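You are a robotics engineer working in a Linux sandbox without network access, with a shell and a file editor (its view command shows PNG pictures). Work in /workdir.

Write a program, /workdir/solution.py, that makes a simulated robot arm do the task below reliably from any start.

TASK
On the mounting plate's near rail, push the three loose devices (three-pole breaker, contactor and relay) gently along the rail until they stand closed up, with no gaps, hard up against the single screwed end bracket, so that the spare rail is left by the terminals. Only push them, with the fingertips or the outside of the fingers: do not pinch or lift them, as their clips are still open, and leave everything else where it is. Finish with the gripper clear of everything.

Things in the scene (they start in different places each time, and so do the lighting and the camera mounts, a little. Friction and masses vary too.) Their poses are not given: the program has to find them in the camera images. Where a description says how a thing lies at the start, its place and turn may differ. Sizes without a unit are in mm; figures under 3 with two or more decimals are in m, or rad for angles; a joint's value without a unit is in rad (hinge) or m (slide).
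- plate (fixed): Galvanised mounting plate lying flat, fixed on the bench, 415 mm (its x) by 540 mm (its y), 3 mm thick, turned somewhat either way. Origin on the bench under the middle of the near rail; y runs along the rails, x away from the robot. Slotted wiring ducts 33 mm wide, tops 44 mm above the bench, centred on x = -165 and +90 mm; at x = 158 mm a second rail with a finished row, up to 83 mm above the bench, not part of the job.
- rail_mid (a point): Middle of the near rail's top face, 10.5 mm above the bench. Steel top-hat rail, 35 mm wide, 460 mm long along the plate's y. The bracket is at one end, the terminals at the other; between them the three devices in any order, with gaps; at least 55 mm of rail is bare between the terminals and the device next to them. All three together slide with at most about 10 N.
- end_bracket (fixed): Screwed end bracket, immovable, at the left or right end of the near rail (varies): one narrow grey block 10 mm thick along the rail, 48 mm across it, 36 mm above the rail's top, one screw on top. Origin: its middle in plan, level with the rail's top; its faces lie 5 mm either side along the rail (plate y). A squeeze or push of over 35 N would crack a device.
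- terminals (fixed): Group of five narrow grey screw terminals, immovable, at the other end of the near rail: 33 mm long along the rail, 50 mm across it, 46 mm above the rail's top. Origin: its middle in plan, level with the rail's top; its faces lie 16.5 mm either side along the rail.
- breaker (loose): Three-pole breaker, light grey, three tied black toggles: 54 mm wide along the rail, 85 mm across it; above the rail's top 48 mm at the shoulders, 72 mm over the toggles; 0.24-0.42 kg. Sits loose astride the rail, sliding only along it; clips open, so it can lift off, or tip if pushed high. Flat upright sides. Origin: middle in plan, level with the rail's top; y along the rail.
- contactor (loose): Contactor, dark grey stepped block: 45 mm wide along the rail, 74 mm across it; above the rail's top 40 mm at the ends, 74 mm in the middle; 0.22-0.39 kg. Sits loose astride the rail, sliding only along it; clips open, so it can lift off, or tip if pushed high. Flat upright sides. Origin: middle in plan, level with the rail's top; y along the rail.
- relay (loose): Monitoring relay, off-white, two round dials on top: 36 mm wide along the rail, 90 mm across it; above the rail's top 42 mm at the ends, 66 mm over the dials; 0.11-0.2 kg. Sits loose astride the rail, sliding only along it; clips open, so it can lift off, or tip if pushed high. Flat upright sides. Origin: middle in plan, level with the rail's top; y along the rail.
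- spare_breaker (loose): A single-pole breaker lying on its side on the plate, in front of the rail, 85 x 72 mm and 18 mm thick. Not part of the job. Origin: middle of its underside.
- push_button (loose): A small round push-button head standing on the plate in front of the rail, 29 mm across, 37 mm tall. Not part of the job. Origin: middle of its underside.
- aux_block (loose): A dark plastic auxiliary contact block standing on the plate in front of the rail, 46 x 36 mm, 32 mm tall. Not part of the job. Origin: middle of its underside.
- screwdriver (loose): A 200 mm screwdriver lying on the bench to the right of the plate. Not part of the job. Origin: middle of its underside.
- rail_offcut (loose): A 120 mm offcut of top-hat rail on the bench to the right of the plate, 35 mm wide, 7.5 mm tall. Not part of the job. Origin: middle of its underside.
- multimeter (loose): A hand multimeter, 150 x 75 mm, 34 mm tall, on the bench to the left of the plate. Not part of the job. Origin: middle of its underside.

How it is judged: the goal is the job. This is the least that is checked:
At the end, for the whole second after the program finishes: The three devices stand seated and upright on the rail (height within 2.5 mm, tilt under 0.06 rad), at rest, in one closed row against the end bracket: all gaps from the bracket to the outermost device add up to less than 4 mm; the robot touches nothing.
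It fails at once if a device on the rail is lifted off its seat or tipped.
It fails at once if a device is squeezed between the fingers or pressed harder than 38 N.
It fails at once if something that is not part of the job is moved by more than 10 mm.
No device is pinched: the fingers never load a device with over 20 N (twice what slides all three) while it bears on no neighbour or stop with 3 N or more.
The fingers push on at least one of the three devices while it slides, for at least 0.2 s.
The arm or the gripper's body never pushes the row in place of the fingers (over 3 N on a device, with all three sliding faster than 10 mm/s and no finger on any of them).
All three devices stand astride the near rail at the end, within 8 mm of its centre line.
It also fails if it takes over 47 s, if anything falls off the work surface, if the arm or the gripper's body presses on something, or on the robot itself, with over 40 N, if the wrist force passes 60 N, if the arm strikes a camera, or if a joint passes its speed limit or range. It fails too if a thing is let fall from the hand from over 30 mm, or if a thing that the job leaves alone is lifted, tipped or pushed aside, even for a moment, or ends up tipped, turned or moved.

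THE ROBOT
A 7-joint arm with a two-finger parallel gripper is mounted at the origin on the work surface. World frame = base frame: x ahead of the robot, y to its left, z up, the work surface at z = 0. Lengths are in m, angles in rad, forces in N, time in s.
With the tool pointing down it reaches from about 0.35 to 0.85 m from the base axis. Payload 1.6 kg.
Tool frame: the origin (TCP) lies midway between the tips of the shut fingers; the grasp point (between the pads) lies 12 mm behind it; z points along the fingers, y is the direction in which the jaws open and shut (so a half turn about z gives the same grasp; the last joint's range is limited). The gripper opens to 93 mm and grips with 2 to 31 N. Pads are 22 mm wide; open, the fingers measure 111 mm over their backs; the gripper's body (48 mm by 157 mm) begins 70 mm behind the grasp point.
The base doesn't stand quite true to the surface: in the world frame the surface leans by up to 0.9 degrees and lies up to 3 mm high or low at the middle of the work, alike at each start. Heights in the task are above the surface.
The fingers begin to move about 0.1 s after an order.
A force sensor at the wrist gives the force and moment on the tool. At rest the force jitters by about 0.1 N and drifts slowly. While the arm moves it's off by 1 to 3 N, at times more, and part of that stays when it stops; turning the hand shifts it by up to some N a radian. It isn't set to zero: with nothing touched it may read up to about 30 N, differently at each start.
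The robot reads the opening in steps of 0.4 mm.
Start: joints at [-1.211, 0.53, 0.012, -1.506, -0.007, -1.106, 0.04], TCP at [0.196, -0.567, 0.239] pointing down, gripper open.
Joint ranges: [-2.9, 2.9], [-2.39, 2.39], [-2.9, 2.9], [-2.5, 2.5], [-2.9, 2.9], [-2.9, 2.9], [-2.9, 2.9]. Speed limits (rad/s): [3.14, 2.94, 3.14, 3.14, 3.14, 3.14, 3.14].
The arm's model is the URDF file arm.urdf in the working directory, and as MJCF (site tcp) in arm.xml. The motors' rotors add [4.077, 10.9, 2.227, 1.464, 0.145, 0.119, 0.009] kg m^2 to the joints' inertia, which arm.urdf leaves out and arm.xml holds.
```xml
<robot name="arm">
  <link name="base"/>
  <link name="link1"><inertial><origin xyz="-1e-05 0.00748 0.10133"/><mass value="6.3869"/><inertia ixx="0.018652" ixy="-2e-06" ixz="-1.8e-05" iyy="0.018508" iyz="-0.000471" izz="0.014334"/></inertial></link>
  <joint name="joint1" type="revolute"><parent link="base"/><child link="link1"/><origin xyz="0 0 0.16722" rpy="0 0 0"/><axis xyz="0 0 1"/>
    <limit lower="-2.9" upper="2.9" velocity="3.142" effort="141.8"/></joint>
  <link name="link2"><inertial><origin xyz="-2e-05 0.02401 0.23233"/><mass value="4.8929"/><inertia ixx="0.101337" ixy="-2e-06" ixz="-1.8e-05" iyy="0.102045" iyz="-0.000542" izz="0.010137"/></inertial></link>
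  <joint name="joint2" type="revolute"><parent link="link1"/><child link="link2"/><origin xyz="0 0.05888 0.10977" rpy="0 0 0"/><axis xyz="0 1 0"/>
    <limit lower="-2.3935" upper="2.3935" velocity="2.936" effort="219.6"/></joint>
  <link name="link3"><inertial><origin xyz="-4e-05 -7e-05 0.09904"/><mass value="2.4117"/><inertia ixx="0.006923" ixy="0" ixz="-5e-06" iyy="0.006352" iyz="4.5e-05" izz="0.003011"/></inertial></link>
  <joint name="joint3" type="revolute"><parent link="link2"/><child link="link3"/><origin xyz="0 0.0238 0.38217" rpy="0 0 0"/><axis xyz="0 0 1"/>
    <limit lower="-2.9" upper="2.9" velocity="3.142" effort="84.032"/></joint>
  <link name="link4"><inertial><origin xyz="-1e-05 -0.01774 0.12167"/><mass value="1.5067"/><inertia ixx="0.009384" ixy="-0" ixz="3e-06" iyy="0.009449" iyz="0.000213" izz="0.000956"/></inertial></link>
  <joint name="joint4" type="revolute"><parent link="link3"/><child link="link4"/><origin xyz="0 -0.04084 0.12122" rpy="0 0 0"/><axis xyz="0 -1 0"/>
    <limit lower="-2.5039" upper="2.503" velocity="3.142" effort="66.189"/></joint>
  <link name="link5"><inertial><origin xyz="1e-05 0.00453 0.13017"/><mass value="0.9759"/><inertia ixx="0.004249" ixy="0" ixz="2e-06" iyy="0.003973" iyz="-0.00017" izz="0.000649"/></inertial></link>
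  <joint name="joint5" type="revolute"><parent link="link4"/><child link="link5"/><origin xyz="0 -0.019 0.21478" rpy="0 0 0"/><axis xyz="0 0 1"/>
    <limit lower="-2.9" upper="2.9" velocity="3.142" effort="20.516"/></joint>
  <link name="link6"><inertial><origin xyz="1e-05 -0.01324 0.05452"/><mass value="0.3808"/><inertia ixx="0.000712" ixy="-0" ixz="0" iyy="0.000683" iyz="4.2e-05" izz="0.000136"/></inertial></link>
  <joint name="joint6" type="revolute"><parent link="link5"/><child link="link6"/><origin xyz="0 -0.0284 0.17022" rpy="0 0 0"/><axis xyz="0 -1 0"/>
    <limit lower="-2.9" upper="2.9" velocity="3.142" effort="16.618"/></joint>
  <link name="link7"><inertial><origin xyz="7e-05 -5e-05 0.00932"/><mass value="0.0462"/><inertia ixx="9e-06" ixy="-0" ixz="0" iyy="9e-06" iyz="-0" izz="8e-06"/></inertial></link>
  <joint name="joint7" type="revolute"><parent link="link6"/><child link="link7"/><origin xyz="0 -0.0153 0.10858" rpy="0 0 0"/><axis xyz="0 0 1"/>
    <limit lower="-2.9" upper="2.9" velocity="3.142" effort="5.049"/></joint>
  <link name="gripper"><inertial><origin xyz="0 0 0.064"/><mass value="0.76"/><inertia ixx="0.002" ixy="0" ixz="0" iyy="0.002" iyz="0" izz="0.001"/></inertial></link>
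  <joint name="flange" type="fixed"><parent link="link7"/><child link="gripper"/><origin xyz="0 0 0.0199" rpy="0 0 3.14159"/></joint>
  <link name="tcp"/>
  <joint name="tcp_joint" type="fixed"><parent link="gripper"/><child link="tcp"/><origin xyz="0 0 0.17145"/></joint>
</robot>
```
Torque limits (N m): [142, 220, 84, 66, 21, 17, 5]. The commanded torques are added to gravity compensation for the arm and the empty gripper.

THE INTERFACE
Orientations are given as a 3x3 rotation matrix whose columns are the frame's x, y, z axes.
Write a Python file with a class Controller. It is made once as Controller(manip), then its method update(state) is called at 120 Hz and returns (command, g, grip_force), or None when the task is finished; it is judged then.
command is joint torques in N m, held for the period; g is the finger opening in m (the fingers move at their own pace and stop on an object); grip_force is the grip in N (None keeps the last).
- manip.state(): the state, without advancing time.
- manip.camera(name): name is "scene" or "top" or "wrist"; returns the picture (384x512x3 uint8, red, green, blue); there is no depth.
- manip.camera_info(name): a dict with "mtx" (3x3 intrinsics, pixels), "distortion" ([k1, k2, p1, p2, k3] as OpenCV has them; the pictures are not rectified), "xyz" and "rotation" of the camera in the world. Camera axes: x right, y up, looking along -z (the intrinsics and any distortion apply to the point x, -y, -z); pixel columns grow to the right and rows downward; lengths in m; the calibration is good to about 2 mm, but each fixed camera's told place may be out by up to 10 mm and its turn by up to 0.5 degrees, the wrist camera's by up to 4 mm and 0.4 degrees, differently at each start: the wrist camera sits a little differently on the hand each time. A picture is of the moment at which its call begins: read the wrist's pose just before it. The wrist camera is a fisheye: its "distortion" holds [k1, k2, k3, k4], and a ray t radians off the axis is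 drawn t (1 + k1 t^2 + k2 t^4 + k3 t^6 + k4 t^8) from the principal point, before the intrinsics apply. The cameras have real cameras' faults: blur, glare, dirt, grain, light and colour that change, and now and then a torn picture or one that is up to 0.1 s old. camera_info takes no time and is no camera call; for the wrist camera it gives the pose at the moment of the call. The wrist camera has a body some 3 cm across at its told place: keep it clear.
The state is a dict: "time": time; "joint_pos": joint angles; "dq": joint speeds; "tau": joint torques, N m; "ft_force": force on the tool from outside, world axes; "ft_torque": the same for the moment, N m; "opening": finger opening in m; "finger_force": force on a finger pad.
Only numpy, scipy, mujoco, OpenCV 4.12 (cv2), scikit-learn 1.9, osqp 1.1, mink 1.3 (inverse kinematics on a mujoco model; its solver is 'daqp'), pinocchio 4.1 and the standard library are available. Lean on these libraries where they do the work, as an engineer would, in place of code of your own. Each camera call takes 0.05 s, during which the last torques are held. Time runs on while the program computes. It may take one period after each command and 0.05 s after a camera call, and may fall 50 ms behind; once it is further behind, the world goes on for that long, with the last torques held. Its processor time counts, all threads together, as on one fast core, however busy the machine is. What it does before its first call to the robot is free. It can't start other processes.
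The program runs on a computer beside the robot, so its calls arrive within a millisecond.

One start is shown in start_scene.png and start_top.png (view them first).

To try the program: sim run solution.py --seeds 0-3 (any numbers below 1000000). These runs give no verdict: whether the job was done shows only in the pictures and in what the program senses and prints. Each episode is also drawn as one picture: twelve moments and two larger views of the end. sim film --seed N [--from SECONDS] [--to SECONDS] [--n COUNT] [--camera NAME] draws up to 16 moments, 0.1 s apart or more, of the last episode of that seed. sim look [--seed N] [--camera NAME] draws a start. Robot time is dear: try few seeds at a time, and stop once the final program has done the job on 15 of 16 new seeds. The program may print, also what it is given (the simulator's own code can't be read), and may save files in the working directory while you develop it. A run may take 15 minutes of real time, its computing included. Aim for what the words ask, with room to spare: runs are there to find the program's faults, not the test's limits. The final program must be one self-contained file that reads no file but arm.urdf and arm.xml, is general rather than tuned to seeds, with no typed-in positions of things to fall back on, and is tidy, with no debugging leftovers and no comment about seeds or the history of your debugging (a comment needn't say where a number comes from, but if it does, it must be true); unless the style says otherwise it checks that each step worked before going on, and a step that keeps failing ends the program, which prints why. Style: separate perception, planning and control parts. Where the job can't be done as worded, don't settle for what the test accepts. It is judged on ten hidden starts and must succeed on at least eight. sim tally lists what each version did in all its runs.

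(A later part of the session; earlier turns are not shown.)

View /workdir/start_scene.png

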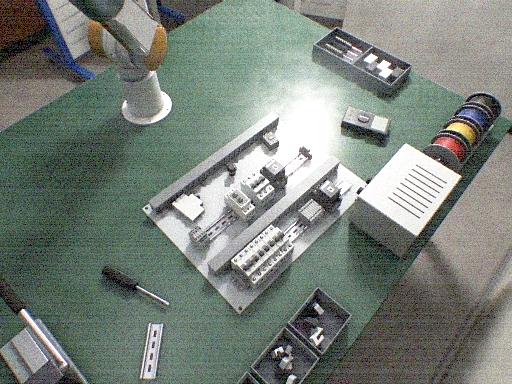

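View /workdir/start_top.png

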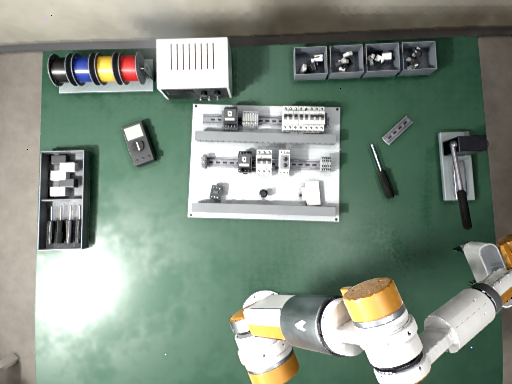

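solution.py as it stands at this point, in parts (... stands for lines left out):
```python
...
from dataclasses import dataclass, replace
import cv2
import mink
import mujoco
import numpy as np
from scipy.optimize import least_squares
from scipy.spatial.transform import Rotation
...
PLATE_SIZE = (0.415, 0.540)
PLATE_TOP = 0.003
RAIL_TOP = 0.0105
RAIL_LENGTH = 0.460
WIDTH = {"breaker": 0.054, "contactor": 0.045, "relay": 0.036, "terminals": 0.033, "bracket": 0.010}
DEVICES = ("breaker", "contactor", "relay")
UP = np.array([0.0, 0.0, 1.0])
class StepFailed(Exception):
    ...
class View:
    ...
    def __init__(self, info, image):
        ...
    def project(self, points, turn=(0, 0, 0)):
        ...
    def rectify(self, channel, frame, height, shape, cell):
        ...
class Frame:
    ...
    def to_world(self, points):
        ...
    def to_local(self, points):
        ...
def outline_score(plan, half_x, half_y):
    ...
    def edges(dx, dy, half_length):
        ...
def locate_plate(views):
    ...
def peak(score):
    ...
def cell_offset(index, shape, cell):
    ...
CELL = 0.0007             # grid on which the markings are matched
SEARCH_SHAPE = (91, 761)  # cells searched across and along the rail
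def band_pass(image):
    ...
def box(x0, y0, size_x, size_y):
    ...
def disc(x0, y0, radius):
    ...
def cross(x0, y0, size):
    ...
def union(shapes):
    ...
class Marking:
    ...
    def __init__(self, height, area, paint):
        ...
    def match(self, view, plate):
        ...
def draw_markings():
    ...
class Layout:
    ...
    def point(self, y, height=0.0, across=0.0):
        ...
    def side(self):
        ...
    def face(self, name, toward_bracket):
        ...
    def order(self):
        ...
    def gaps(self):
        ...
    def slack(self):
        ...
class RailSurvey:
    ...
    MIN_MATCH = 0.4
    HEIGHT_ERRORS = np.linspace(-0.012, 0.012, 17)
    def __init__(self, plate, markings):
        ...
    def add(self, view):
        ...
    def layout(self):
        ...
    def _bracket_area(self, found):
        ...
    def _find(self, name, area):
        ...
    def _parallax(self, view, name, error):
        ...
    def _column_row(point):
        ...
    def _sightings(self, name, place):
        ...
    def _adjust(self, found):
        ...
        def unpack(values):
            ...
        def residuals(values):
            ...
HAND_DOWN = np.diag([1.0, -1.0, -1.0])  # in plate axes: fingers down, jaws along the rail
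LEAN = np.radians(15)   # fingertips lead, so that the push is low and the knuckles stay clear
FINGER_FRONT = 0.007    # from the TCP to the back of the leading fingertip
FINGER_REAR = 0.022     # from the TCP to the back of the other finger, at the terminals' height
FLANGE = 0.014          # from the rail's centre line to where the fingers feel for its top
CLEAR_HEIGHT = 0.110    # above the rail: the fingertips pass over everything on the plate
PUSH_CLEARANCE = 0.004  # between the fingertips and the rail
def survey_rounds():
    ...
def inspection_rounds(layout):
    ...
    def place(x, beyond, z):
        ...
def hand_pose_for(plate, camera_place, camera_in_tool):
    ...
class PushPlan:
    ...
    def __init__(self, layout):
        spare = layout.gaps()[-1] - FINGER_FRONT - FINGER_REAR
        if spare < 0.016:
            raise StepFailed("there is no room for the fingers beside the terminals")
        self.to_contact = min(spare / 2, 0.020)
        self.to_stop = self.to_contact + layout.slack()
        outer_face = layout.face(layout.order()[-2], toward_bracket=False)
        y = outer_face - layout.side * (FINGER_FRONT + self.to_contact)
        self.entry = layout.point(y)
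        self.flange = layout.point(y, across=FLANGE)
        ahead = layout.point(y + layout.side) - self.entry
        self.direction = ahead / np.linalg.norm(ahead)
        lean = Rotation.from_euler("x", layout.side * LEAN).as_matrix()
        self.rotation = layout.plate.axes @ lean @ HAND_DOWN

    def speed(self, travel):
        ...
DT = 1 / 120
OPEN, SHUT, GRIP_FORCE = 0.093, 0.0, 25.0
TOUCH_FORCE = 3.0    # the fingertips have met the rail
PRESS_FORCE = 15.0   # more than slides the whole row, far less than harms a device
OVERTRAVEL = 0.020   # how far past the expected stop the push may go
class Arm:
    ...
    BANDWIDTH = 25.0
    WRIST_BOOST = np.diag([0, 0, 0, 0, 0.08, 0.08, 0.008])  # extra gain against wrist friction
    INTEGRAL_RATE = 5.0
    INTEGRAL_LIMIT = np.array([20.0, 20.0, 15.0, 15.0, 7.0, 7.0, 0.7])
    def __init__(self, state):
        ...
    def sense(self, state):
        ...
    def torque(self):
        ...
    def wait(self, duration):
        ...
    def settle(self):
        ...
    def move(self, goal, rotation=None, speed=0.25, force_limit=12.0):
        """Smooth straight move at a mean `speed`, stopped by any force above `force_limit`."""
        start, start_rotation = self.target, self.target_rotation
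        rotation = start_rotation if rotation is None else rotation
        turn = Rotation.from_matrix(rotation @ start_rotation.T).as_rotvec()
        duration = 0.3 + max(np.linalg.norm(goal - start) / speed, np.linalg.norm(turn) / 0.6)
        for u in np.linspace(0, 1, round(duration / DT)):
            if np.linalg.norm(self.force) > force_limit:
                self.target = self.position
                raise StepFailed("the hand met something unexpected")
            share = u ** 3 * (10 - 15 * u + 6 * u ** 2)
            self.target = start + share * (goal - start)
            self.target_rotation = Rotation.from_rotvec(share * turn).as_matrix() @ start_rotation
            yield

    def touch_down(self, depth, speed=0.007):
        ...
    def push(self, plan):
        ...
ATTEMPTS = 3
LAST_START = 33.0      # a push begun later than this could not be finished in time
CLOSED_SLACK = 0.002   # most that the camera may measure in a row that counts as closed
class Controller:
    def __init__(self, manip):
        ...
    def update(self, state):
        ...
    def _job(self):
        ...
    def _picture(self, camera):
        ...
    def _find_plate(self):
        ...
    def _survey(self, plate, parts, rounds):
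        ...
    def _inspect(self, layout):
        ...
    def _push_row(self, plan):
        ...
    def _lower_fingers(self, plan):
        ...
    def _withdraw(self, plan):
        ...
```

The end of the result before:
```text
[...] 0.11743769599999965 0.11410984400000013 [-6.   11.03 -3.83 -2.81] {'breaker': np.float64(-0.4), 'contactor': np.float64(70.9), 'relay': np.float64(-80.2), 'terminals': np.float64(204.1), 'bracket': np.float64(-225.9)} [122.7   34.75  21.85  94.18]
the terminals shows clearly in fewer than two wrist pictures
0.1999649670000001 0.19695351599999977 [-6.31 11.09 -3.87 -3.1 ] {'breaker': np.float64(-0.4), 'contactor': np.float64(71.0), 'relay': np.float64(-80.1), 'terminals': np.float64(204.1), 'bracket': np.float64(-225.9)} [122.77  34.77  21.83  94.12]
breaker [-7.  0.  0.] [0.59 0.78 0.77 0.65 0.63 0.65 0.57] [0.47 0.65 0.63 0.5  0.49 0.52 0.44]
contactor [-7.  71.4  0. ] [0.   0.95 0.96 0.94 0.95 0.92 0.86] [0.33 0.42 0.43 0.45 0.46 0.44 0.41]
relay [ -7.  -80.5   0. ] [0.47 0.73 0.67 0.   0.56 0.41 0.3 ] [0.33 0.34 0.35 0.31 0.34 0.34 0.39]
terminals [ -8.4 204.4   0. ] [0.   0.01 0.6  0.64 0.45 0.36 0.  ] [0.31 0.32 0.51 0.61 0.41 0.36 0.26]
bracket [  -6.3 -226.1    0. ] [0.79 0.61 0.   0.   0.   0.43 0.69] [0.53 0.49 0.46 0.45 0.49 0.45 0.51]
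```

```bash
cd /workdir; cat > dev/kin.py <<'E'
import sys,itertools; sys.path.insert(0,'.')
from solution import *
np.set_printoptions(precision=2,suppress=True,linewidth=220)
m=mujoco.MjModel.from_xml_path('arm.xml'); m.opt.gravity[:]=0; m.opt.timestep=1/600; d=mujoco.MjData(m)
def st(): return dict(time=d.time,joint_pos=d.qpos.copy(),dq=d.qvel.copy(),ft_force=np.zeros(3),opening=0)
for x,y,yaw,side in itertools.product((.40,.61),(-.15,0,.15),(-.22,.22),(1,-1)):
    d.qpos[:]=[-1.211,0.53,0.012,-1.506,-0.007,-1.106,0.04]; d.qvel[:]=0; d.time=0
    a=Arm(st()); pl=Frame(np.array([x,y,0]),Rotation.from_euler('z',yaw).as_matrix())
    L=Layout(pl,np.array([0,.0105,0,0]),dict(bracket=side*.22,relay=side*.05,breaker=-side*.03,contactor=-side*.11,terminals=-side*.21)); P=PushPlan(L)
    def job():
        c=np.array([.0724,-.0064,-.1514])
        for p in survey_rounds()[0]: yield from a.move(*hand_pose_for(pl,p,c))
        yield from a.move(P.flange+UP*.11,P.rotation); yield from a.move(P.entry+UP*.006,speed=.07)
        yield from a.move(a.target+P.direction*P.to_stop,speed=.05); yield from a.move(a.target+UP*.1,speed=.15)
        for p in sum(inspection_rounds(L),[]): yield from a.move(*hand_pose_for(pl,p,c))
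    R=[]
    for _ in job():
        d.qfrc_applied[:]=a.torque(); mujoco.mj_step(m,d,5); a.sense(st()); R.append(np.r_[np.linalg.norm(a.position-a.target)*1e3,abs(d.qvel).max(),d.qpos])
    R=np.array(R); print(x,y,yaw,side,R.max(0)[:2],R.min(0)[2:],R.max(0)[2:])
E
python dev/kin.py
```

```text
0.4 -0.15 -0.22 1 [0.47 1.58] [-1.21  0.32 -0.06 -2.18 -0.02 -1.11 -0.86] [ 0.37  0.74  0.03 -1.51  0.59 -0.48  0.59]
0.4 -0.15 -0.22 -1 [0.47 1.89] [-1.21  0.32 -0.04 -2.26 -0.95 -1.11 -0.72] [ 0.24  0.69  0.09 -1.51  0.   -0.31  0.91]
0.4 -0.15 0.22 1 [0.46 1.3 ] [-1.21  0.22 -0.04 -2.38 -0.03 -1.11 -1.05] [ 0.45  0.82  0.05 -1.51  0.44 -0.54  0.23]
0.4 -0.15 0.22 -1 [0.47 1.96] [-1.21  0.22 -0.21 -2.42 -1.56 -1.11 -1.01] [ 0.36  0.66  0.14 -1.51  0.   -0.14  1.24]
0.4 0 -0.22 1 [0.47 1.78] [-1.21  0.26 -0.07 -2.28 -0.02 -1.11 -0.81] [ 0.65  0.65  0.03 -1.51  0.77 -0.37  0.87]
0.4 0 -0.22 -1 [0.47 1.85] [-1.21  0.26 -0.04 -2.32 -0.79 -1.11 -0.5 ] [ 0.52  0.73  0.06 -1.51  0.   -0.34  1.02]
0.4 0 0.22 1 [0.47 1.67] [-1.21  0.26 -0.06 -2.27 -0.03 -1.11 -0.93] [ 0.8   0.73  0.04 -1.51  0.62 -0.45  0.58]
0.4 0 0.22 -1 [0.47 2.02] [-1.21  0.26 -0.06 -2.36 -1.23 -1.11 -0.81] [ 0.65  0.66  0.12 -1.51 -0.   -0.25  1.01]
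0.4 0.15 -0.22 1 [0.47 1.58] [-1.21  0.19 -0.08 -2.36 -0.01 -1.11 -0.75] [ 0.85  0.66  0.04 -1.51  0.88 -0.32  1.07]
0.4 0.15 -0.22 -1 [0.46 1.38] [-1.21  0.19 -0.02 -2.37 -0.47 -1.11 -0.14] [ 0.74  0.82  0.04 -1.51  0.   -0.46  1.11]
0.4 0.15 0.22 1 [0.47 1.64] [-1.21  0.3  -0.07 -2.2  -0.03 -1.11 -0.77] [ 1.01  0.69  0.05 -1.51  0.67 -0.42  0.79]
0.4 0.15 0.22 -1 [0.47 1.75] [-1.21  0.3  -0.03 -2.24 -0.75 -1.11 -0.52] [ 0.88  0.74  0.07 -1.51  0.   -0.37  0.95]
0.61 -0.15 -0.22 1 [0.47 0.95] [-1.21  0.53 -0.05 -1.63 -0.03 -1.12 -0.54] [ 0.25  0.93  0.05 -1.31  0.38 -0.77  0.47]
0.61 -0.15 -0.22 -1 [0.47 1.06] [-1.21  0.53 -0.03 -1.63 -0.42 -1.11 -0.46] [ 0.16  0.92  0.05 -1.27  0.   -0.69  0.59]
0.61 -0.15 0.22 1 [0.46 0.86] [-1.21  0.51 -0.04 -1.87 -0.04 -1.37 -0.81] [ 0.27  1.07  0.06 -0.98  0.31 -0.76  0.04]
0.61 -0.15 0.22 -1 [0.47 1.07] [-1.21  0.53 -0.05 -1.84 -0.52 -1.29 -0.82] [ 0.21  0.97  0.07 -0.89  0.01 -0.54  0.37]
0.61 0 -0.22 1 [0.47 1.03] [-1.21  0.47 -0.05 -1.77 -0.03 -1.13 -0.42] [ 0.47  0.84  0.04 -1.2   0.42 -0.68  0.68]
0.61 0 -0.22 -1 [0.46 1.04] [-1.21  0.47 -0.02 -1.77 -0.39 -1.16 -0.26] [ 0.37  0.96  0.04 -1.26  0.   -0.72  0.75]
0.61 0 0.22 1 [0.46 0.94] [-1.21  0.51 -0.05 -1.74 -0.04 -1.2  -0.68] [ 0.53  0.96  0.06 -1.23  0.37 -0.78  0.3 ]
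0.61 0 0.22 -1 [0.47 1.14] [-1.21  0.51 -0.04 -1.74 -0.47 -1.14 -0.64] [ 0.44  0.84  0.06 -1.17  0.   -0.6   0.52]
0.61 0.15 -0.22 1 [0.47 0.98] [-1.21  0.38 -0.04 -1.93 -0.03 -1.27 -0.25] [ 0.64  0.95  0.04 -0.93  0.45 -0.62  0.86]
0.61 0.15 -0.22 -1 [0.46 0.98] [-1.21  0.38 -0.01 -1.93 -0.32 -1.34  0.  ] [ 0.55  1.07  0.04 -0.99  0.   -0.76  0.87]
0.61 0.15 0.22 1 [0.47 0.96] [-1.21  0.45 -0.05 -1.77 -0.04 -1.11 -0.52] [ 0.73  0.91  0.06 -1.29  0.39 -0.76  0.51]
0.61 0.15 0.22 -1 [0.47 1.05] [-1.21  0.45 -0.03 -1.77 -0.41 -1.11 -0.43] [ 0.64  0.93  0.06 -1.31  0.   -0.7   0.62]
```

```bash
cd /workdir; sed -i 's|np.linalg.norm(turn) / 0.6|np.linalg.norm(turn) / 0.35|' solution.py
cat > dev/logger.py <<'E'

import pickle
_Base=Controller
class Controller(_Base):
    def __init__(s,m):
        s.log=[]; s.shots=[]; s.plans=[]; s.layouts=[]; super().__init__(m)
    def _picture(s,c):
        i=s.manip.camera_info(c); im=s.manip.camera(c); s.shots.append((c,im,i,s.arm.time)); return View(i,im)
    def _push_row(s,p):
        s.plans.append(dict(p.__dict__)); return (yield from super()._push_row(p))
    def _survey(s,plate,*a):
        s.tag=f"{plate.origin[0]*1e3:.0f}_{plate.origin[1]*1e3:.0f}"
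        L=yield from super()._survey(plate,*a); s.layouts.append((L.line,L.places)); print('  t',round(s.arm.time,1),(L.line*1e3).round(1),(np.array(L.gaps())*1e3).round(1)); return L
    def update(s,st):
        r=super().update(st); a=s.arm
        s.log.append(np.r_[a.time,a.position,a.target,a.force,st['ft_force']-a.zero,st['opening'],st['finger_force'],st['ft_torque']])
        if r is None:
            print('  saved',s.tag); pickle.dump(dict(shots=s.shots,log=s.log,plans=s.plans,layouts=s.layouts),open(f'data/r_{s.tag}.pkl','wb'))
        return r
E
cat > dev/trace.py <<'E'
import sys,pickle,numpy as np
np.set_printoptions(precision=1,suppress=True,linewidth=200)
D=pickle.load(open(sys.argv[1],'rb')); L=np.array(D['log']); P=D['plans'][0]
d=P['direction']; x=np.cross(d,[0,0,1]); x/=np.linalg.norm(x); B=np.c_[x,d,np.cross(x,d)]
print(P['to_contact'],P['to_stop'])
for l in L[::int(sys.argv[2])]:
    p=(l[1:4]-P['entry'])@B*1e3
    if p[2]<105: print(round(l[0],2),p,(l[1:4]-l[4:7])@B*1e3,l[7:10]@B,round(l[13]*1e3,1),round(l[14],1),(l[15:18]@B*100))
E
cat solution.py dev/logger.py > dev/logged.py; sim run dev/logged.py --seeds 1; python dev/trace.py data/r_* 24
```

```text
seed 1: ran (32.6 s, 0.42 s of it while the program computed)
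  peaks (forces smoothed over 0.04 s; joint_speed as a share of its limit): {'wrist_N': 22.08, 'joint_speed': 0.33}
  printed:
      t 9.8 [-5.8 11.  -4.1 -2.6] [122.7  34.8  21.8  94.1]
    Found bracket, relay, breaker, contactor, terminals; 179 mm to close.
    The row came up hard +2.5 mm from the plan.
      t 31.2 [-6.  11.6  1.7 -0.1] [-0.1  0.3 -0. ]
    The gaps now measure 0.2 mm in all.
    Done: the row is closed up against the bracket.
      saved 533_13
seed 1 drawn, picture: /workdir/pics/film_5_1.png
1 run
0.02 0.1993182333055498
11.57 [-13.8   0.5 104.3] [0.2 0.2 0.5] [0.1 0.3 0.1] 0.4 0.0 [-14.3 -11.7 -17.9]
11.77 [-13.9   0.3  91.3] [0.1 0.1 0.7] [-0.   0.4  0.3] 0.4 0.0 [-14.1  -8.8 -17.9]
11.97 [-14.    0.2  72.2] [ 0.  -0.   0.9] [-0.3  0.5  0.5] 0.4 0.0 [-12.9  -9.5 -17.5]
12.17 [-14.   -0.1  50.6] [ 0.  -0.3  0.8] [-0.2 -0.2 -0.5] 0.4 0.0 [-14.7 -10.4 -17.9]
12.37 [-14.    0.1  31.4] [-0.  -0.   0.7] [-0.1  0.4 -0.3] 0.4 0.0 [-14.2 -10.8 -18.2]
12.57 [-14.    0.   18.3] [-0.  -0.1  0.4] [0.  0.  0.3] 0.4 0.0 [-16.6 -10.  -18.3]
12.77 [-14.    0.4  12.7] [0.  0.3 0.1] [0.4 0.2 0.3] 0.4 0.0 [-15.1 -10.5 -17.7]
12.97 [-14.    0.2  11.9] [-0.   0.1 -0.1] [-0.   0.   0.1] 0.4 0.0 [-14.   -9.2 -18.2]
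13.17 [-14.    0.1  11.6] [-0. -0. -0.] [0.1 0.  0.1] 0.4 0.0 [-14.5  -9.5 -19.4]
13.37 [-14.    0.1  10.4] [0.  0.  0.2] [-0.2  0.   0.1] 0.4 0.0 [-13.9  -9.7 -18.2]
13.57 [-14.    0.1   8.9] [ 0.  -0.   0.1] [-0.1  0.   0.2] 0.4 0.0 [-14.2  -9.2 -17.1]
13.77 [-14.    0.1   7.5] [-0.  -0.   0.1] [-0.1  0.1 -0.1] 0.4 0.0 [-14.3  -9.4 -18. ]
13.97 [-14.    0.1   6.1] [-0.   0.   0.1] [ 0.1 -0.1 -0.2] 0.4 0.0 [-13.5  -9.2 -17.9]
14.17 [-14.    0.1   4.6] [0. 0. 0.] [-0.1  0.   0.1] 0.4 0.0 [-15.  -10.  -17.4]
14.37 [-14.    0.1   3.3] [-0.   0.   0.1] [0.1 0.1 0.1] 0.4 0.0 [-14.6  -9.5 -17. ]
14.57 [-14.   -0.    1.8] [ 0.  -0.1  0. ] [ 0.2 -0.2 -0.2] 0.4 0.0 [-14.4 -10.2 -18.6]
14.77 [-14.    0.1   0.7] [-0.   0.1  0.1] [ 0.5 -0.8  4.4] 0.4 3.1 [ -8.  -24.5 -22.4]
14.97 [-14.6  -0.1   3. ] [-0.6 -0.1 -0.5] [ 0.2  0.2 -0.1] 0.4 0.0 [-15.1  -9.  -18. ]
15.17 [-14.1   0.1   4.6] [-0.2  0.  -0.1] [ 0.1  0.3 -0.1] 0.4 0.0 [-14.7  -9.  -16.9]
15.37 [-7.5 -0.   4.6] [ 0.2 -0.1 -0.1] [-0.3  0.4 -0.2] 0.4 0.0 [-13.7  -9.1 -17.4]
15.57 [-0.3 -0.1  4.6] [ 0.  -0.1 -0.1] [ 0.3  0.1 -0.2] 0.4 0.0 [-14.9  -9.4 -18.6]
15.77 [0.1 0.2 4.8] [0.1 0.2 0.1] [ 0.1  0.  -0.3] 0.4 0.0 [-13.7  -9.4 -18.2]
15.97 [0.1 0.7 4.8] [ 0.1 -0.1  0.1] [ 0.1 -0.1  0.2] 0.4 0.0 [-14.8  -9.1 -18.8]
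16.17 [-0.   3.7  4.7] [-0.  -0.2  0. ] [ 0.1 -0.1  0.2] 0.4 0.0 [-14.1  -9.1 -18.9]
16.37 [-0.   6.7  4.7] [-0.  -0.1  0. ] [ 0.  -0.1  0.2] 0.4 0.0 [-15.1 -10.6 -18.3]
16.57 [-0.   9.7  4.7] [-0.  -0.1 -0. ] [ 0.2 -0.1 -0. ] 0.4 0.0 [-14.2  -9.9 -18.3]
16.77 [-0.  12.7  4.7] [-0.  -0.1  0. ] [ 0.  -0.1  0.3] 0.4 0.0 [-14.8  -8.6 -18.1]
16.97 [-0.  15.6  4.7] [-0.  -0.2  0. ] [-0.   0.1  0.4] 0.4 0.0 [-14.5  -9.2 -19. ]
17.17 [ 0.  18.7  4.7] [ 0.  -0.1 -0. ] [-0.1 -0.2  0.2] 0.4 0.0 [-15.1  -9.9 -18. ]
17.37 [ 0.  21.7  4.7] [ 0.  -0.1  0. ] [-0.1  0.1 -0.3] 0.4 0.0 [-15.2  -8.7 -17.3]
17.57 [-0.2 24.4  4.7] [-0.2 -0.4 -0. ] [-0.1 -1.1  0.7] 0.4 0.4 [-28.6  -9.7 -17.1]
17.77 [-0.  27.9  4.7] [-0.  -0.3 -0. ] [-0.1 -1.2  0.5] 0.4 0.4 [-26.3  -9.1 -17.6]
17.97 [-0.  32.4  4.7] [-0.  -0.4 -0. ] [-0.2 -1.1  0.5] 0.4 0.4 [-28.   -9.6 -17.9]
18.17 [-0.  38.2  4.7] [-0.  -0.5 -0. ] [-0.1 -0.9  1. ] 0.4 0.4 [-25.3  -8.7 -18.2]
18.37 [ 0.  44.4  4.7] [ 0.  -0.3 -0. ] [-0.1 -1.4  1.1] 0.4 1.4 [-55.7 -10.6 -16.5]
18.57 [-0.1 50.2  4.6] [-0.1 -0.5 -0.1] [ 0.3 -2.   1.8] 0.4 1.0 [-45.6  -9.8 -19.1]
18.77 [-0.  56.4  4.7] [-0.  -0.3 -0. ] [-0.1 -1.8  1.2] 0.4 1.0 [-44.3  -9.2 -17.8]
18.97 [ 0.  62.4  4.7] [ 0.  -0.3 -0. ] [-0.1 -1.6  0.6] 0.4 0.9 [-44.9 -10.  -17.9]
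19.17 [ 0.1 68.5  4.7] [ 0.1 -0.2 -0. ] [ 0.3 -1.5  0.6] 0.4 0.9 [-43.5 -10.4 -18.5]
19.37 [ 0.  74.5  4.7] [ 0.  -0.2 -0. ] [-0.2 -1.6  0.2] 0.4 0.8 [-43.6 -10.2 -17.1]
19.57 [-0.  80.4  4.7] [-0.  -0.2 -0. ] [-0.  -1.9  0.3] 0.4 1.1 [-50.6 -10.9 -18.9]
19.77 [-0.  86.5  4.7] [-0.  -0.2 -0. ] [ 0.1 -1.7  0.3] 0.4 1.0 [-49.9 -10.9 -18.2]
19.97 [ 0.1 92.6  4.7] [ 0.1 -0.1 -0. ] [-0.1 -2.1  0.2] 0.4 1.0 [-50.3 -10.6 -17.8]
20.17 [ 0.  98.6  4.7] [ 0.  -0.1  0. ] [ 0.2 -2.2  0. ] 0.4 1.0 [-52.4 -10.2 -18.6]
20.37 [  0.  104.4   4.7] [ 0.  -0.2 -0. ] [-0.  -2.   0.1] 0.4 1.0 [-51.4  -9.7 -18. ]
20.57 [  0.  110.4   4.7] [ 0.  -0.3  0. ] [-0.1 -1.9  0. ] 0.4 1.0 [-51.  -10.6 -18.2]
20.77 [  0.  116.4   4.7] [ 0.  -0.3  0. ] [ 0.1 -1.8  0.1] 0.4 1.0 [-50.5  -9.5 -18.4]
20.97 [  0.  122.5   4.7] [ 0.  -0.2  0. ] [ 0.1 -1.8 -0.2] 0.4 1.0 [-51.   -9.4 -19.1]
21.17 [  0.  128.4   4.7] [ 0.  -0.3  0. ] [-0.1 -2.1 -0.2] 0.4 1.0 [-52.1  -9.3 -17.7]
21.37 [  0.1 134.4   4.7] [ 0.1 -0.2  0. ] [-0.  -1.8 -0.3] 0.4 0.9 [-51.7  -9.1 -18.1]
21.57 [  0.2 140.4   4.7] [ 0.2 -0.3  0. ] [ 0.1 -1.8 -0.4] 0.4 0.9 [-49.9  -9.1 -17.9]
21.77 [  0.3 146.4   4.7] [ 0.3 -0.3 -0. ] [-0. -2.  1.] 0.4 1.1 [-50.5  -9.5 -17.4]
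21.97 [  0.1 152.4   4.7] [ 0.1 -0.3 -0. ] [ 0.1 -2.   0.3] 0.4 1.0 [-49.7 -10.3 -18.2]
22.17 [  0.  158.5   4.7] [ 0.  -0.2  0. ] [-0.3 -2.1  0. ] 0.4 0.9 [-48.4 -10.4 -17.6]
22.37 [  0.  164.4   4.7] [ 0.  -0.2  0. ] [ 0.  -2.   0.3] 0.4 1.0 [-50.4  -9.9 -18.6]
22.57 [  0.  170.4   4.7] [ 0.  -0.3 -0. ] [-0.2 -2.   0.4] 0.4 1.0 [-49.2  -8.7 -18.2]
22.77 [  0.  176.4   4.7] [ 0.  -0.3  0. ] [-0.1 -1.7  0.2] 0.4 0.9 [-48.9  -9.1 -18.8]
22.97 [  0.  182.2   4.7] [ 0.  -0.2 -0. ] [-0.3 -2.2  0.7] 0.4 1.0 [-50.7 -10.1 -17.4]
23.17 [  0.  186.2   4.7] [ 0.  -0.1 -0. ] [-0.  -1.9  0.1] 0.4 0.9 [-48.8  -9.6 -18. ]
23.37 [ -0.  188.9   4.7] [-0.  -0.1  0. ] [ 0.1 -1.9  0.3] 0.4 0.9 [-49.7  -9.  -17.7]
23.57 [ -0.  190.7   4.7] [-0.  -0.1 -0. ] [ 0.  -2.1  0.3] 0.4 1.0 [-48.8 -10.2 -18.6]
23.77 [ -0.  191.9   4.7] [-0.  -0.2 -0. ] [-0.1 -2.1  0.3] 0.4 1.1 [-53.   -9.3 -18.3]
23.97 [ -0.  193.1   4.7] [-0.  -0.1 -0. ] [-0.2 -2.2  0.2] 0.4 1.0 [-51.1 -10.5 -17.8]
24.17 [ -0.  194.3   4.7] [-0.  -0.1  0. ] [ 0.1 -2.   0.1] 0.4 0.9 [-48.   -9.  -17.5]
24.37 [ -0.  195.5   4.7] [-0.  -0.1 -0. ] [-0.1 -2.   0.5] 0.4 1.0 [-50.8  -8.7 -18.6]
24.57 [ -0.  196.7   4.7] [-0.  -0.1 -0. ] [-0.1 -2.1  0.2] 0.4 1.0 [-48.1  -9.4 -17.3]
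24.77 [ -0.  197.9   4.7] [-0.  -0.1  0. ] [-0.3 -2.1  0.1] 0.4 0.9 [-48.  -10.5 -17.5]
24.97 [  0.  199.2   4.7] [ 0. -0.  0.] [-0.2 -1.9 -0.2] 0.4 0.9 [-50.   -7.7 -19. ]
25.17 [ -0.  200.3   4.7] [-0.  -0.1 -0. ] [-0.3 -2.   0.3] 0.4 0.9 [-47.5 -11.  -17.9]
25.37 [ -0.  201.5   4.7] [-0.  -0.1 -0. ] [ 0.  -2.7  0.3] 0.4 1.8 [-80.5 -16.  -19.3]
25.57 [ -0.1 201.7   4.5] [-0.1 -1.1 -0.2] [  2.1 -10.9   6.7] 0.4 5.9 [-186.5  -53.5  -30.2]
25.77 [ -0.1 201.8   4.5] [-0.1 -1.3 -0.2] [  3.4 -15.8  10.9] 0.4 7.9 [-243.8  -77.5  -38.3]
25.97 [ -0.1 201.8   4.5] [-0.1 -0.9 -0.2] [  3.8 -17.5  12.5] 0.4 8.8 [-267.4  -83.4  -40.1]
26.17 [ -0.1 201.8   4.5] [-0.1 -0.2 -0.2] [  2.9 -16.7   9.7] 0.4 8.3 [-267.8  -64.5  -33.5]
26.37 [ -0.1 201.7   4.6] [-0.1  0.6 -0.1] [  2.8 -11.6   4.3] 0.4 5.1 [-184.6  -62.2  -33.4]
26.57 [ -0.5 200.4   5.3] [-0.5  3.1  0.6] [ 0.1  0.  -0.2] 0.4 0.0 [-13.5  -9.1 -17.2]
26.77 [ -0.3 193.8   5.1] [-0.3  1.8  0.4] [0.2 0.2 0.4] 0.4 0.0 [-15.1  -8.6 -18.8]
26.97 [ -0.1 188.5   4.8] [-0.1  0.4  0.1] [ 0.1 -0.2  0.3] 0.4 0.0 [-15.8 -10.  -18. ]
27.17 [ -0.  187.    4.7] [-0. -0.  0.] [-0.1  0.1  0.2] 0.4 0.0 [-15.2  -8.7 -18.7]
27.37 [  0.3 186.6   7.9] [ 0.3 -0.4 -0.6] [ 0.   0.1 -0.2] 0.4 0.0 [-15.4  -9.4 -18.7]
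27.57 [  0.3 186.9  31.1] [ 0.3 -0.2 -1.5] [-0.3  0.4 -0. ] 0.4 0.0 [-15.8  -9.8 -18.2]
27.77 [  0.  187.1  69.2] [ 0.  -0.  -1.7] [0.3 0.1 0.1] 0.4 0.0 [-14.5 -10.  -18.9]
27.97 [  0.1 187.4 100. ] [ 0.1  0.2 -1. ] [0.1 0.2 0.8] 0.4 0.0 [-13.  -10.  -17.2]
```

View /workdir/pics/film_5_1.png

```bash
cd /workdir; p=$(sim film --seed 1 --from 17 --to 26 --n 4 --camera wrist | grep -o '/workdir.*png'); cp $p dev/m0.png; python dev/trace.py data/r_* 3 | awk '($1>25.25 && $1<26.6)||($1>14.6&&$1<15)'
```

View /workdir/dev/m0.png

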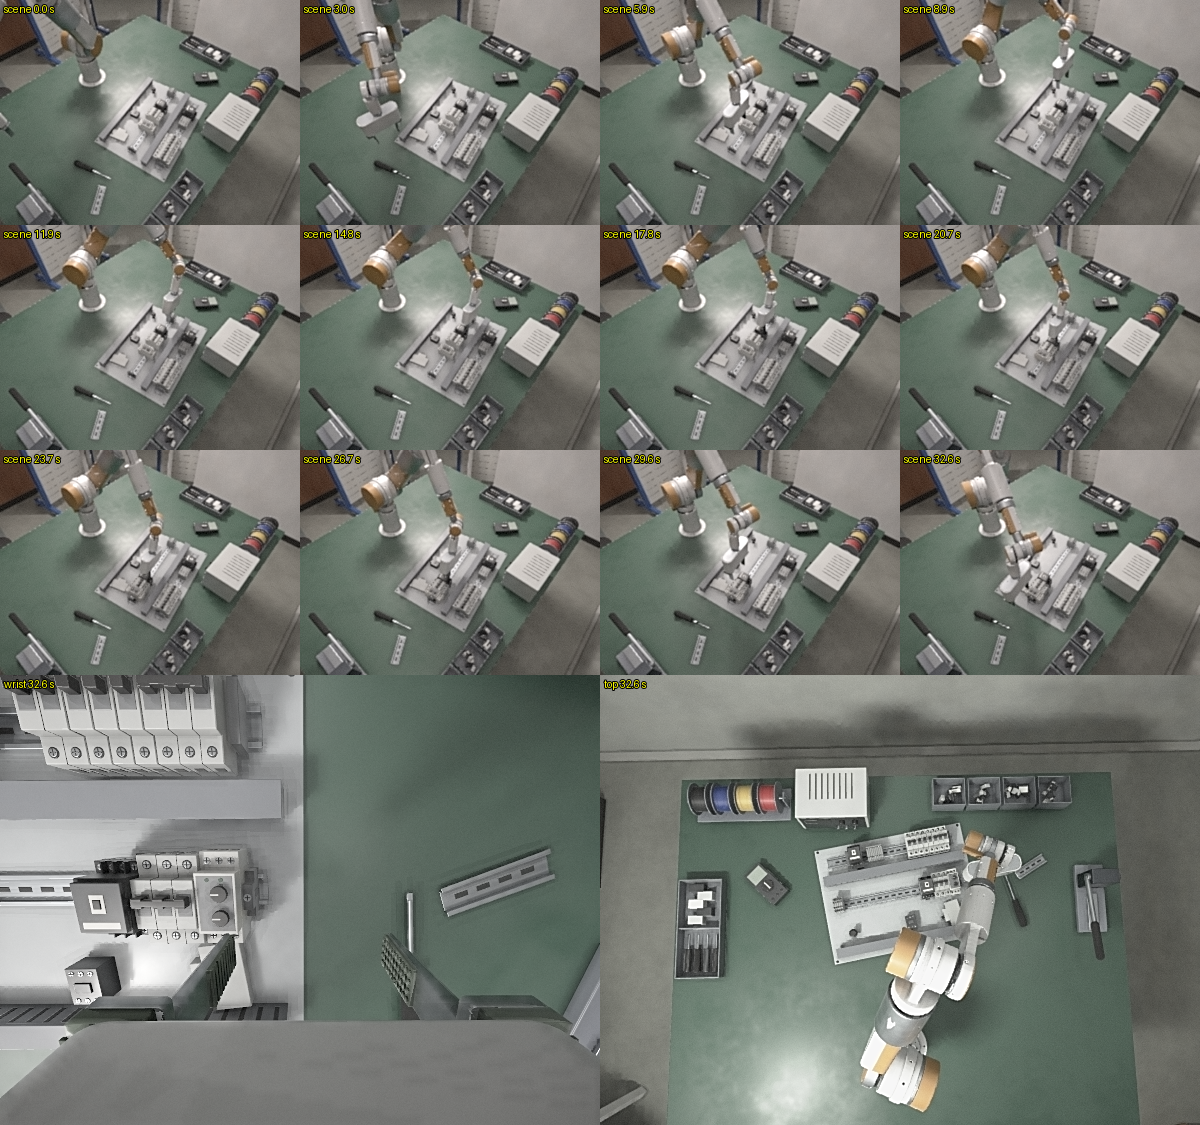

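```text
14.62 [-14.    0.    1.5] [ 0. -0.  0.] [ 0.  -0.1 -0.2] 0.4 0.0 [-14.5  -9.  -18.5]
14.64 [-14.    0.1   1.3] [ 0. -0.  0.] [-0.  -0.1 -0.1] 0.4 0.0 [-13.3  -8.3 -17.5]
14.67 [-14.    0.1   1.1] [0. 0. 0.] [-0.   0.  -0.1] 0.4 0.0 [-13.7 -10.3 -17.5]
14.69 [-14.    0.1   1. ] [0.  0.  0.1] [-0.1  0.1 -0.1] 0.4 0.0 [-14.1  -9.2 -18. ]
14.72 [-14.    0.1   0.8] [0.  0.  0.1] [ 0.  -0.1  0.8] 0.4 1.0 [-11.2 -13.  -19. ]
14.74 [-14.    0.1   0.7] [-0.   0.1  0.2] [ 0.3 -0.4  2.6] 0.4 2.3 [ -9.7 -21.1 -20.3]
14.77 [-14.    0.1   0.7] [-0.   0.1  0.1] [ 0.5 -0.8  4.4] 0.4 3.1 [ -8.  -24.5 -22.4]
14.79 [-14.    0.1   0.7] [-0.   0.1  0.1] [ 0.8 -0.8  4.8] 0.4 2.5 [ -9.7 -30.8 -23.6]
14.82 [-14.    0.1   0.7] [-0.  0. -0.] [ 1.  -0.6  4.8] 0.4 2.4 [ -4.7 -30.8 -22.9]
14.84 [-14.    0.1   0.8] [-0.   0.  -0.2] [ 1.  -0.5  3.8] 0.4 1.2 [-12.9 -29.  -22.7]
14.87 [-14.1   0.    1.1] [-0.1 -0.  -0.3] [ 0.8 -0.2  1.8] 0.4 0.0 [-14.4 -11.5 -18.6]
14.89 [-14.3  -0.    1.4] [-0.3 -0.1 -0.4] [0.2 0.  0.7] 0.4 0.0 [-14.5  -9.8 -18.5]
14.92 [-14.5  -0.1   1.9] [-0.5 -0.1 -0.5] [ 0.1 -0.   0.2] 0.4 0.0 [-15.  -9. -18.]
14.94 [-14.5  -0.1   2.4] [-0.5 -0.1 -0.5] [0.2 0.1 0. ] 0.4 0.0 [-13.9  -9.5 -17.4]
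14.97 [-14.6  -0.1   3. ] [-0.6 -0.1 -0.5] [ 0.2  0.2 -0.1] 0.4 0.0 [-15.1  -9.  -18. ]
14.99 [-14.5  -0.    3.5] [-0.5 -0.1 -0.4] [0.  0.2 0.1] 0.4 0.0 [-14.6  -9.  -18.4]
25.27 [  0.  201.    4.7] [ 0.  -0.1 -0. ] [-0.2 -2.   0.5] 0.4 1.0 [-48.1 -10.  -18.4]
25.29 [ -0.  201.1   4.7] [-0.  -0.1 -0. ] [-0.2 -2.   0.5] 0.4 1.0 [-50.3 -10.  -18.3]
25.32 [ -0.  201.3   4.7] [-0.  -0.1 -0. ] [-0.3 -2.   0.5] 0.4 1.0 [-47.6  -9.9 -19. ]
25.34 [ -0.  201.4   4.7] [-0.  -0.1 -0. ] [-0.2 -2.1  0.4] 0.4 1.0 [-51.6 -12.2 -18.4]
25.37 [ -0.  201.5   4.7] [-0.  -0.1 -0. ] [ 0.  -2.7  0.3] 0.4 1.8 [-80.5 -16.  -19.3]
25.39 [ -0.  201.6   4.7] [-0.  -0.2 -0. ] [ 0.5 -4.1  0.7] 0.4 2.7 [-105.3  -27.7  -22.9]
25.42 [ -0.1 201.6   4.6] [-0.1 -0.3 -0. ] [ 0.9 -5.3  1.4] 0.4 3.1 [-119.   -33.2  -24.9]
25.44 [ -0.1 201.6   4.6] [-0.1 -0.5 -0.1] [ 1.2 -6.3  2. ] 0.4 3.6 [-134.4  -37.4  -25.9]
25.47 [ -0.1 201.6   4.6] [-0.1 -0.6 -0.1] [ 1.4 -7.2  2.8] 0.4 4.0 [-143.4  -42.5  -28.6]
25.49 [ -0.1 201.6   4.6] [-0.1 -0.7 -0.1] [ 1.7 -8.2  3.7] 0.4 4.5 [-151.6  -46.   -29.1]
25.52 [ -0.1 201.7   4.6] [-0.1 -0.9 -0.1] [ 1.8 -9.1  4.6] 0.4 4.9 [-163.3  -47.9  -29.3]
25.54 [ -0.1 201.7   4.6] [-0.1 -1.  -0.1] [ 1.9 -9.9  5.5] 0.4 5.4 [-177.7  -49.9  -30. ]
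25.57 [ -0.1 201.7   4.5] [-0.1 -1.1 -0.2] [  2.1 -10.9   6.7] 0.4 5.9 [-186.5  -53.5  -30.2]
25.59 [ -0.1 201.7   4.5] [-0.1 -1.2 -0.2] [  2.4 -11.9   7.8] 0.4 6.4 [-200.   -58.6  -32.5]
25.62 [ -0.1 201.7   4.5] [-0.1 -1.3 -0.2] [  2.5 -12.7   8.7] 0.4 6.6 [-203.6  -63.6  -33.6]
25.64 [ -0.1 201.8   4.5] [-0.1 -1.4 -0.2] [  2.8 -13.4   9.4] 0.4 7.1 [-220.2  -68.5  -34.9]
25.67 [ -0.1 201.8   4.5] [-0.1 -1.4 -0.2] [  3.  -14.2  10. ] 0.4 7.4 [-226.4  -70.9  -35.7]
25.69 [ -0.1 201.8   4.5] [-0.1 -1.4 -0.2] [  3.  -14.8  10.4] 0.4 7.7 [-235.9  -69.   -35.4]
25.72 [ -0.1 201.8   4.5] [-0.1 -1.4 -0.2] [  3.  -15.3  10.6] 0.4 7.7 [-238.1  -70.8  -36.8]
25.74 [ -0.1 201.8   4.5] [-0.1 -1.4 -0.2] [  3.2 -15.5  10.8] 0.4 7.8 [-241.1  -74.1  -37.8]
25.77 [ -0.1 201.8   4.5] [-0.1 -1.3 -0.2] [  3.4 -15.8  10.9] 0.4 7.9 [-243.8  -77.5  -38.3]
25.79 [ -0.1 201.8   4.5] [-0.1 -1.3 -0.2] [  3.4 -15.9  11. ] 0.4 7.9 [-243.5  -76.2  -37.8]
25.82 [ -0.1 201.8   4.5] [-0.1 -1.3 -0.2] [  3.5 -16.   11.2] 0.4 7.9 [-242.7  -76.7  -37.9]
25.84 [ -0.1 201.8   4.5] [-0.1 -1.2 -0.2] [  3.5 -16.2  11.4] 0.4 8.2 [-250.8  -80.8  -39.5]
25.87 [ -0.1 201.8   4.5] [-0.1 -1.2 -0.2] [  3.7 -16.4  11.5] 0.4 8.2 [-250.1  -82.6  -38.8]
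25.89 [ -0.1 201.8   4.5] [-0.1 -1.1 -0.2] [  3.7 -16.6  11.8] 0.4 8.2 [-248.9  -81.8  -39.8]
25.92 [ -0.1 201.8   4.5] [-0.1 -1.  -0.2] [  3.8 -16.7  12. ] 0.4 8.3 [-252.6  -83.8  -39.7]
25.94 [ -0.1 201.8   4.5] [-0.1 -1.  -0.2] [  3.8 -17.1  12.3] 0.4 8.7 [-263.1  -84.   -40.3]
25.97 [ -0.1 201.8   4.5] [-0.1 -0.9 -0.2] [  3.8 -17.5  12.5] 0.4 8.8 [-267.4  -83.4  -40.1]
25.99 [ -0.1 201.8   4.5] [-0.1 -0.7 -0.2] [  3.8 -17.9  12.7] 0.4 9.0 [-271.6  -83.4  -40.1]
26.02 [ -0.1 201.8   4.5] [-0.1 -0.6 -0.2] [  3.8 -18.   12.7] 0.4 8.9 [-271.3  -82.9  -40.1]
26.04 [ -0.1 201.8   4.5] [-0.1 -0.5 -0.2] [  3.8 -17.9  12.4] 0.4 8.8 [-270.7  -81.4  -38.5]
26.07 [ -0.1 201.8   4.5] [-0.1 -0.4 -0.2] [  3.5 -17.6  11.9] 0.4 8.6 [-267.6  -77.1  -38.4]
26.09 [ -0.1 201.8   4.5] [-0.1 -0.4 -0.2] [  3.4 -17.2  11.4] 0.4 8.3 [-260.6  -73.2  -37. ]
26.12 [ -0.1 201.8   4.5] [-0.1 -0.3 -0.2] [  3.2 -16.9  10.6] 0.4 8.4 [-265.7  -68.6  -35.6]
26.14 [ -0.1 201.8   4.5] [-0.1 -0.2 -0.2] [  3.  -16.8  10.1] 0.4 8.3 [-264.6  -67.1  -35.5]
26.17 [ -0.1 201.8   4.5] [-0.1 -0.2 -0.2] [  2.9 -16.7   9.7] 0.4 8.3 [-267.8  -64.5  -33.5]
26.19 [ -0.1 201.8   4.5] [-0.1 -0.2 -0.2] [  2.9 -17.    9.9] 0.4 8.4 [-267.4  -67.8  -35.4]
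26.22 [ -0.1 201.8   4.5] [-0.1 -0.2 -0.2] [  2.9 -16.8   9.8] 0.4 8.1 [-259.3  -66.8  -34.4]
26.24 [ -0.1 201.8   4.5] [-0.1 -0.1 -0.2] [  2.8 -16.2   9.3] 0.4 7.8 [-251.8  -66.1  -34.9]
26.27 [ -0.1 201.8   4.5] [-0.1 -0.1 -0.2] [  2.7 -15.7   8.7] 0.4 7.6 [-248.1  -63.2  -33.1]
26.29 [ -0.1 201.8   4.6] [-0.1  0.1 -0.1] [  2.7 -15.1   7.9] 0.4 7.1 [-237.   -63.   -34.2]
26.32 [ -0.1 201.7   4.6] [-0.1  0.2 -0.1] [  2.7 -14.1   7. ] 0.4 6.5 [-219.2  -67.1  -35.6]
26.34 [ -0.1 201.7   4.6] [-0.1  0.4 -0.1] [  2.8 -13.    5.8] 0.4 5.8 [-201.6  -69.8  -35.8]
26.37 [ -0.1 201.7   4.6] [-0.1  0.6 -0.1] [  2.8 -11.6   4.3] 0.4 5.1 [-184.6  -62.2  -33.4]
26.39 [ -0.1 201.6   4.7] [-0.1  0.9 -0. ] [  2.6 -10.1   2.5] 0.4 4.2 [-165.6  -55.9  -32.6]
26.42 [ -0.1 201.6   4.7] [-0.1  1.2  0. ] [ 2.3 -8.4  0.6] 0.4 3.3 [-141.2  -43.6  -28.8]
26.44 [ -0.1 201.5   4.8] [-0.1  1.6  0.1] [ 1.8 -6.2 -1.3] 0.4 2.1 [-105.9  -31.8  -25.2]
26.47 [ -0.2 201.5   4.9] [-0.2  2.   0.2] [ 1.2 -4.2 -2. ] 0.4 1.0 [-63.9 -25.  -23.3]
26.49 [ -0.2 201.4   5. ] [-0.2  2.4  0.3] [ 0.7 -2.6 -1.6] 0.4 0.5 [-35.7 -16.7 -19.7]
26.52 [ -0.3 201.3   5.2] [-0.3  2.8  0.5] [ 0.3 -1.2 -0.8] 0.4 0.0 [-13.6 -11.  -18.1]
26.54 [ -0.4 200.9   5.3] [-0.4  3.1  0.6] [ 0.2 -0.2 -0.3] 0.4 0.0 [-12.7  -9.4 -18.1]
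26.57 [ -0.5 200.4   5.3] [-0.5  3.1  0.6] [ 0.1  0.  -0.2] 0.4 0.0 [-13.5  -9.1 -17.2]
26.59 [ -0.5 199.7   5.4] [-0.5  3.   0.7] [ 0.  -0.1 -0.2] 0.4 0.0 [-14.9  -9.6 -17.8]
```

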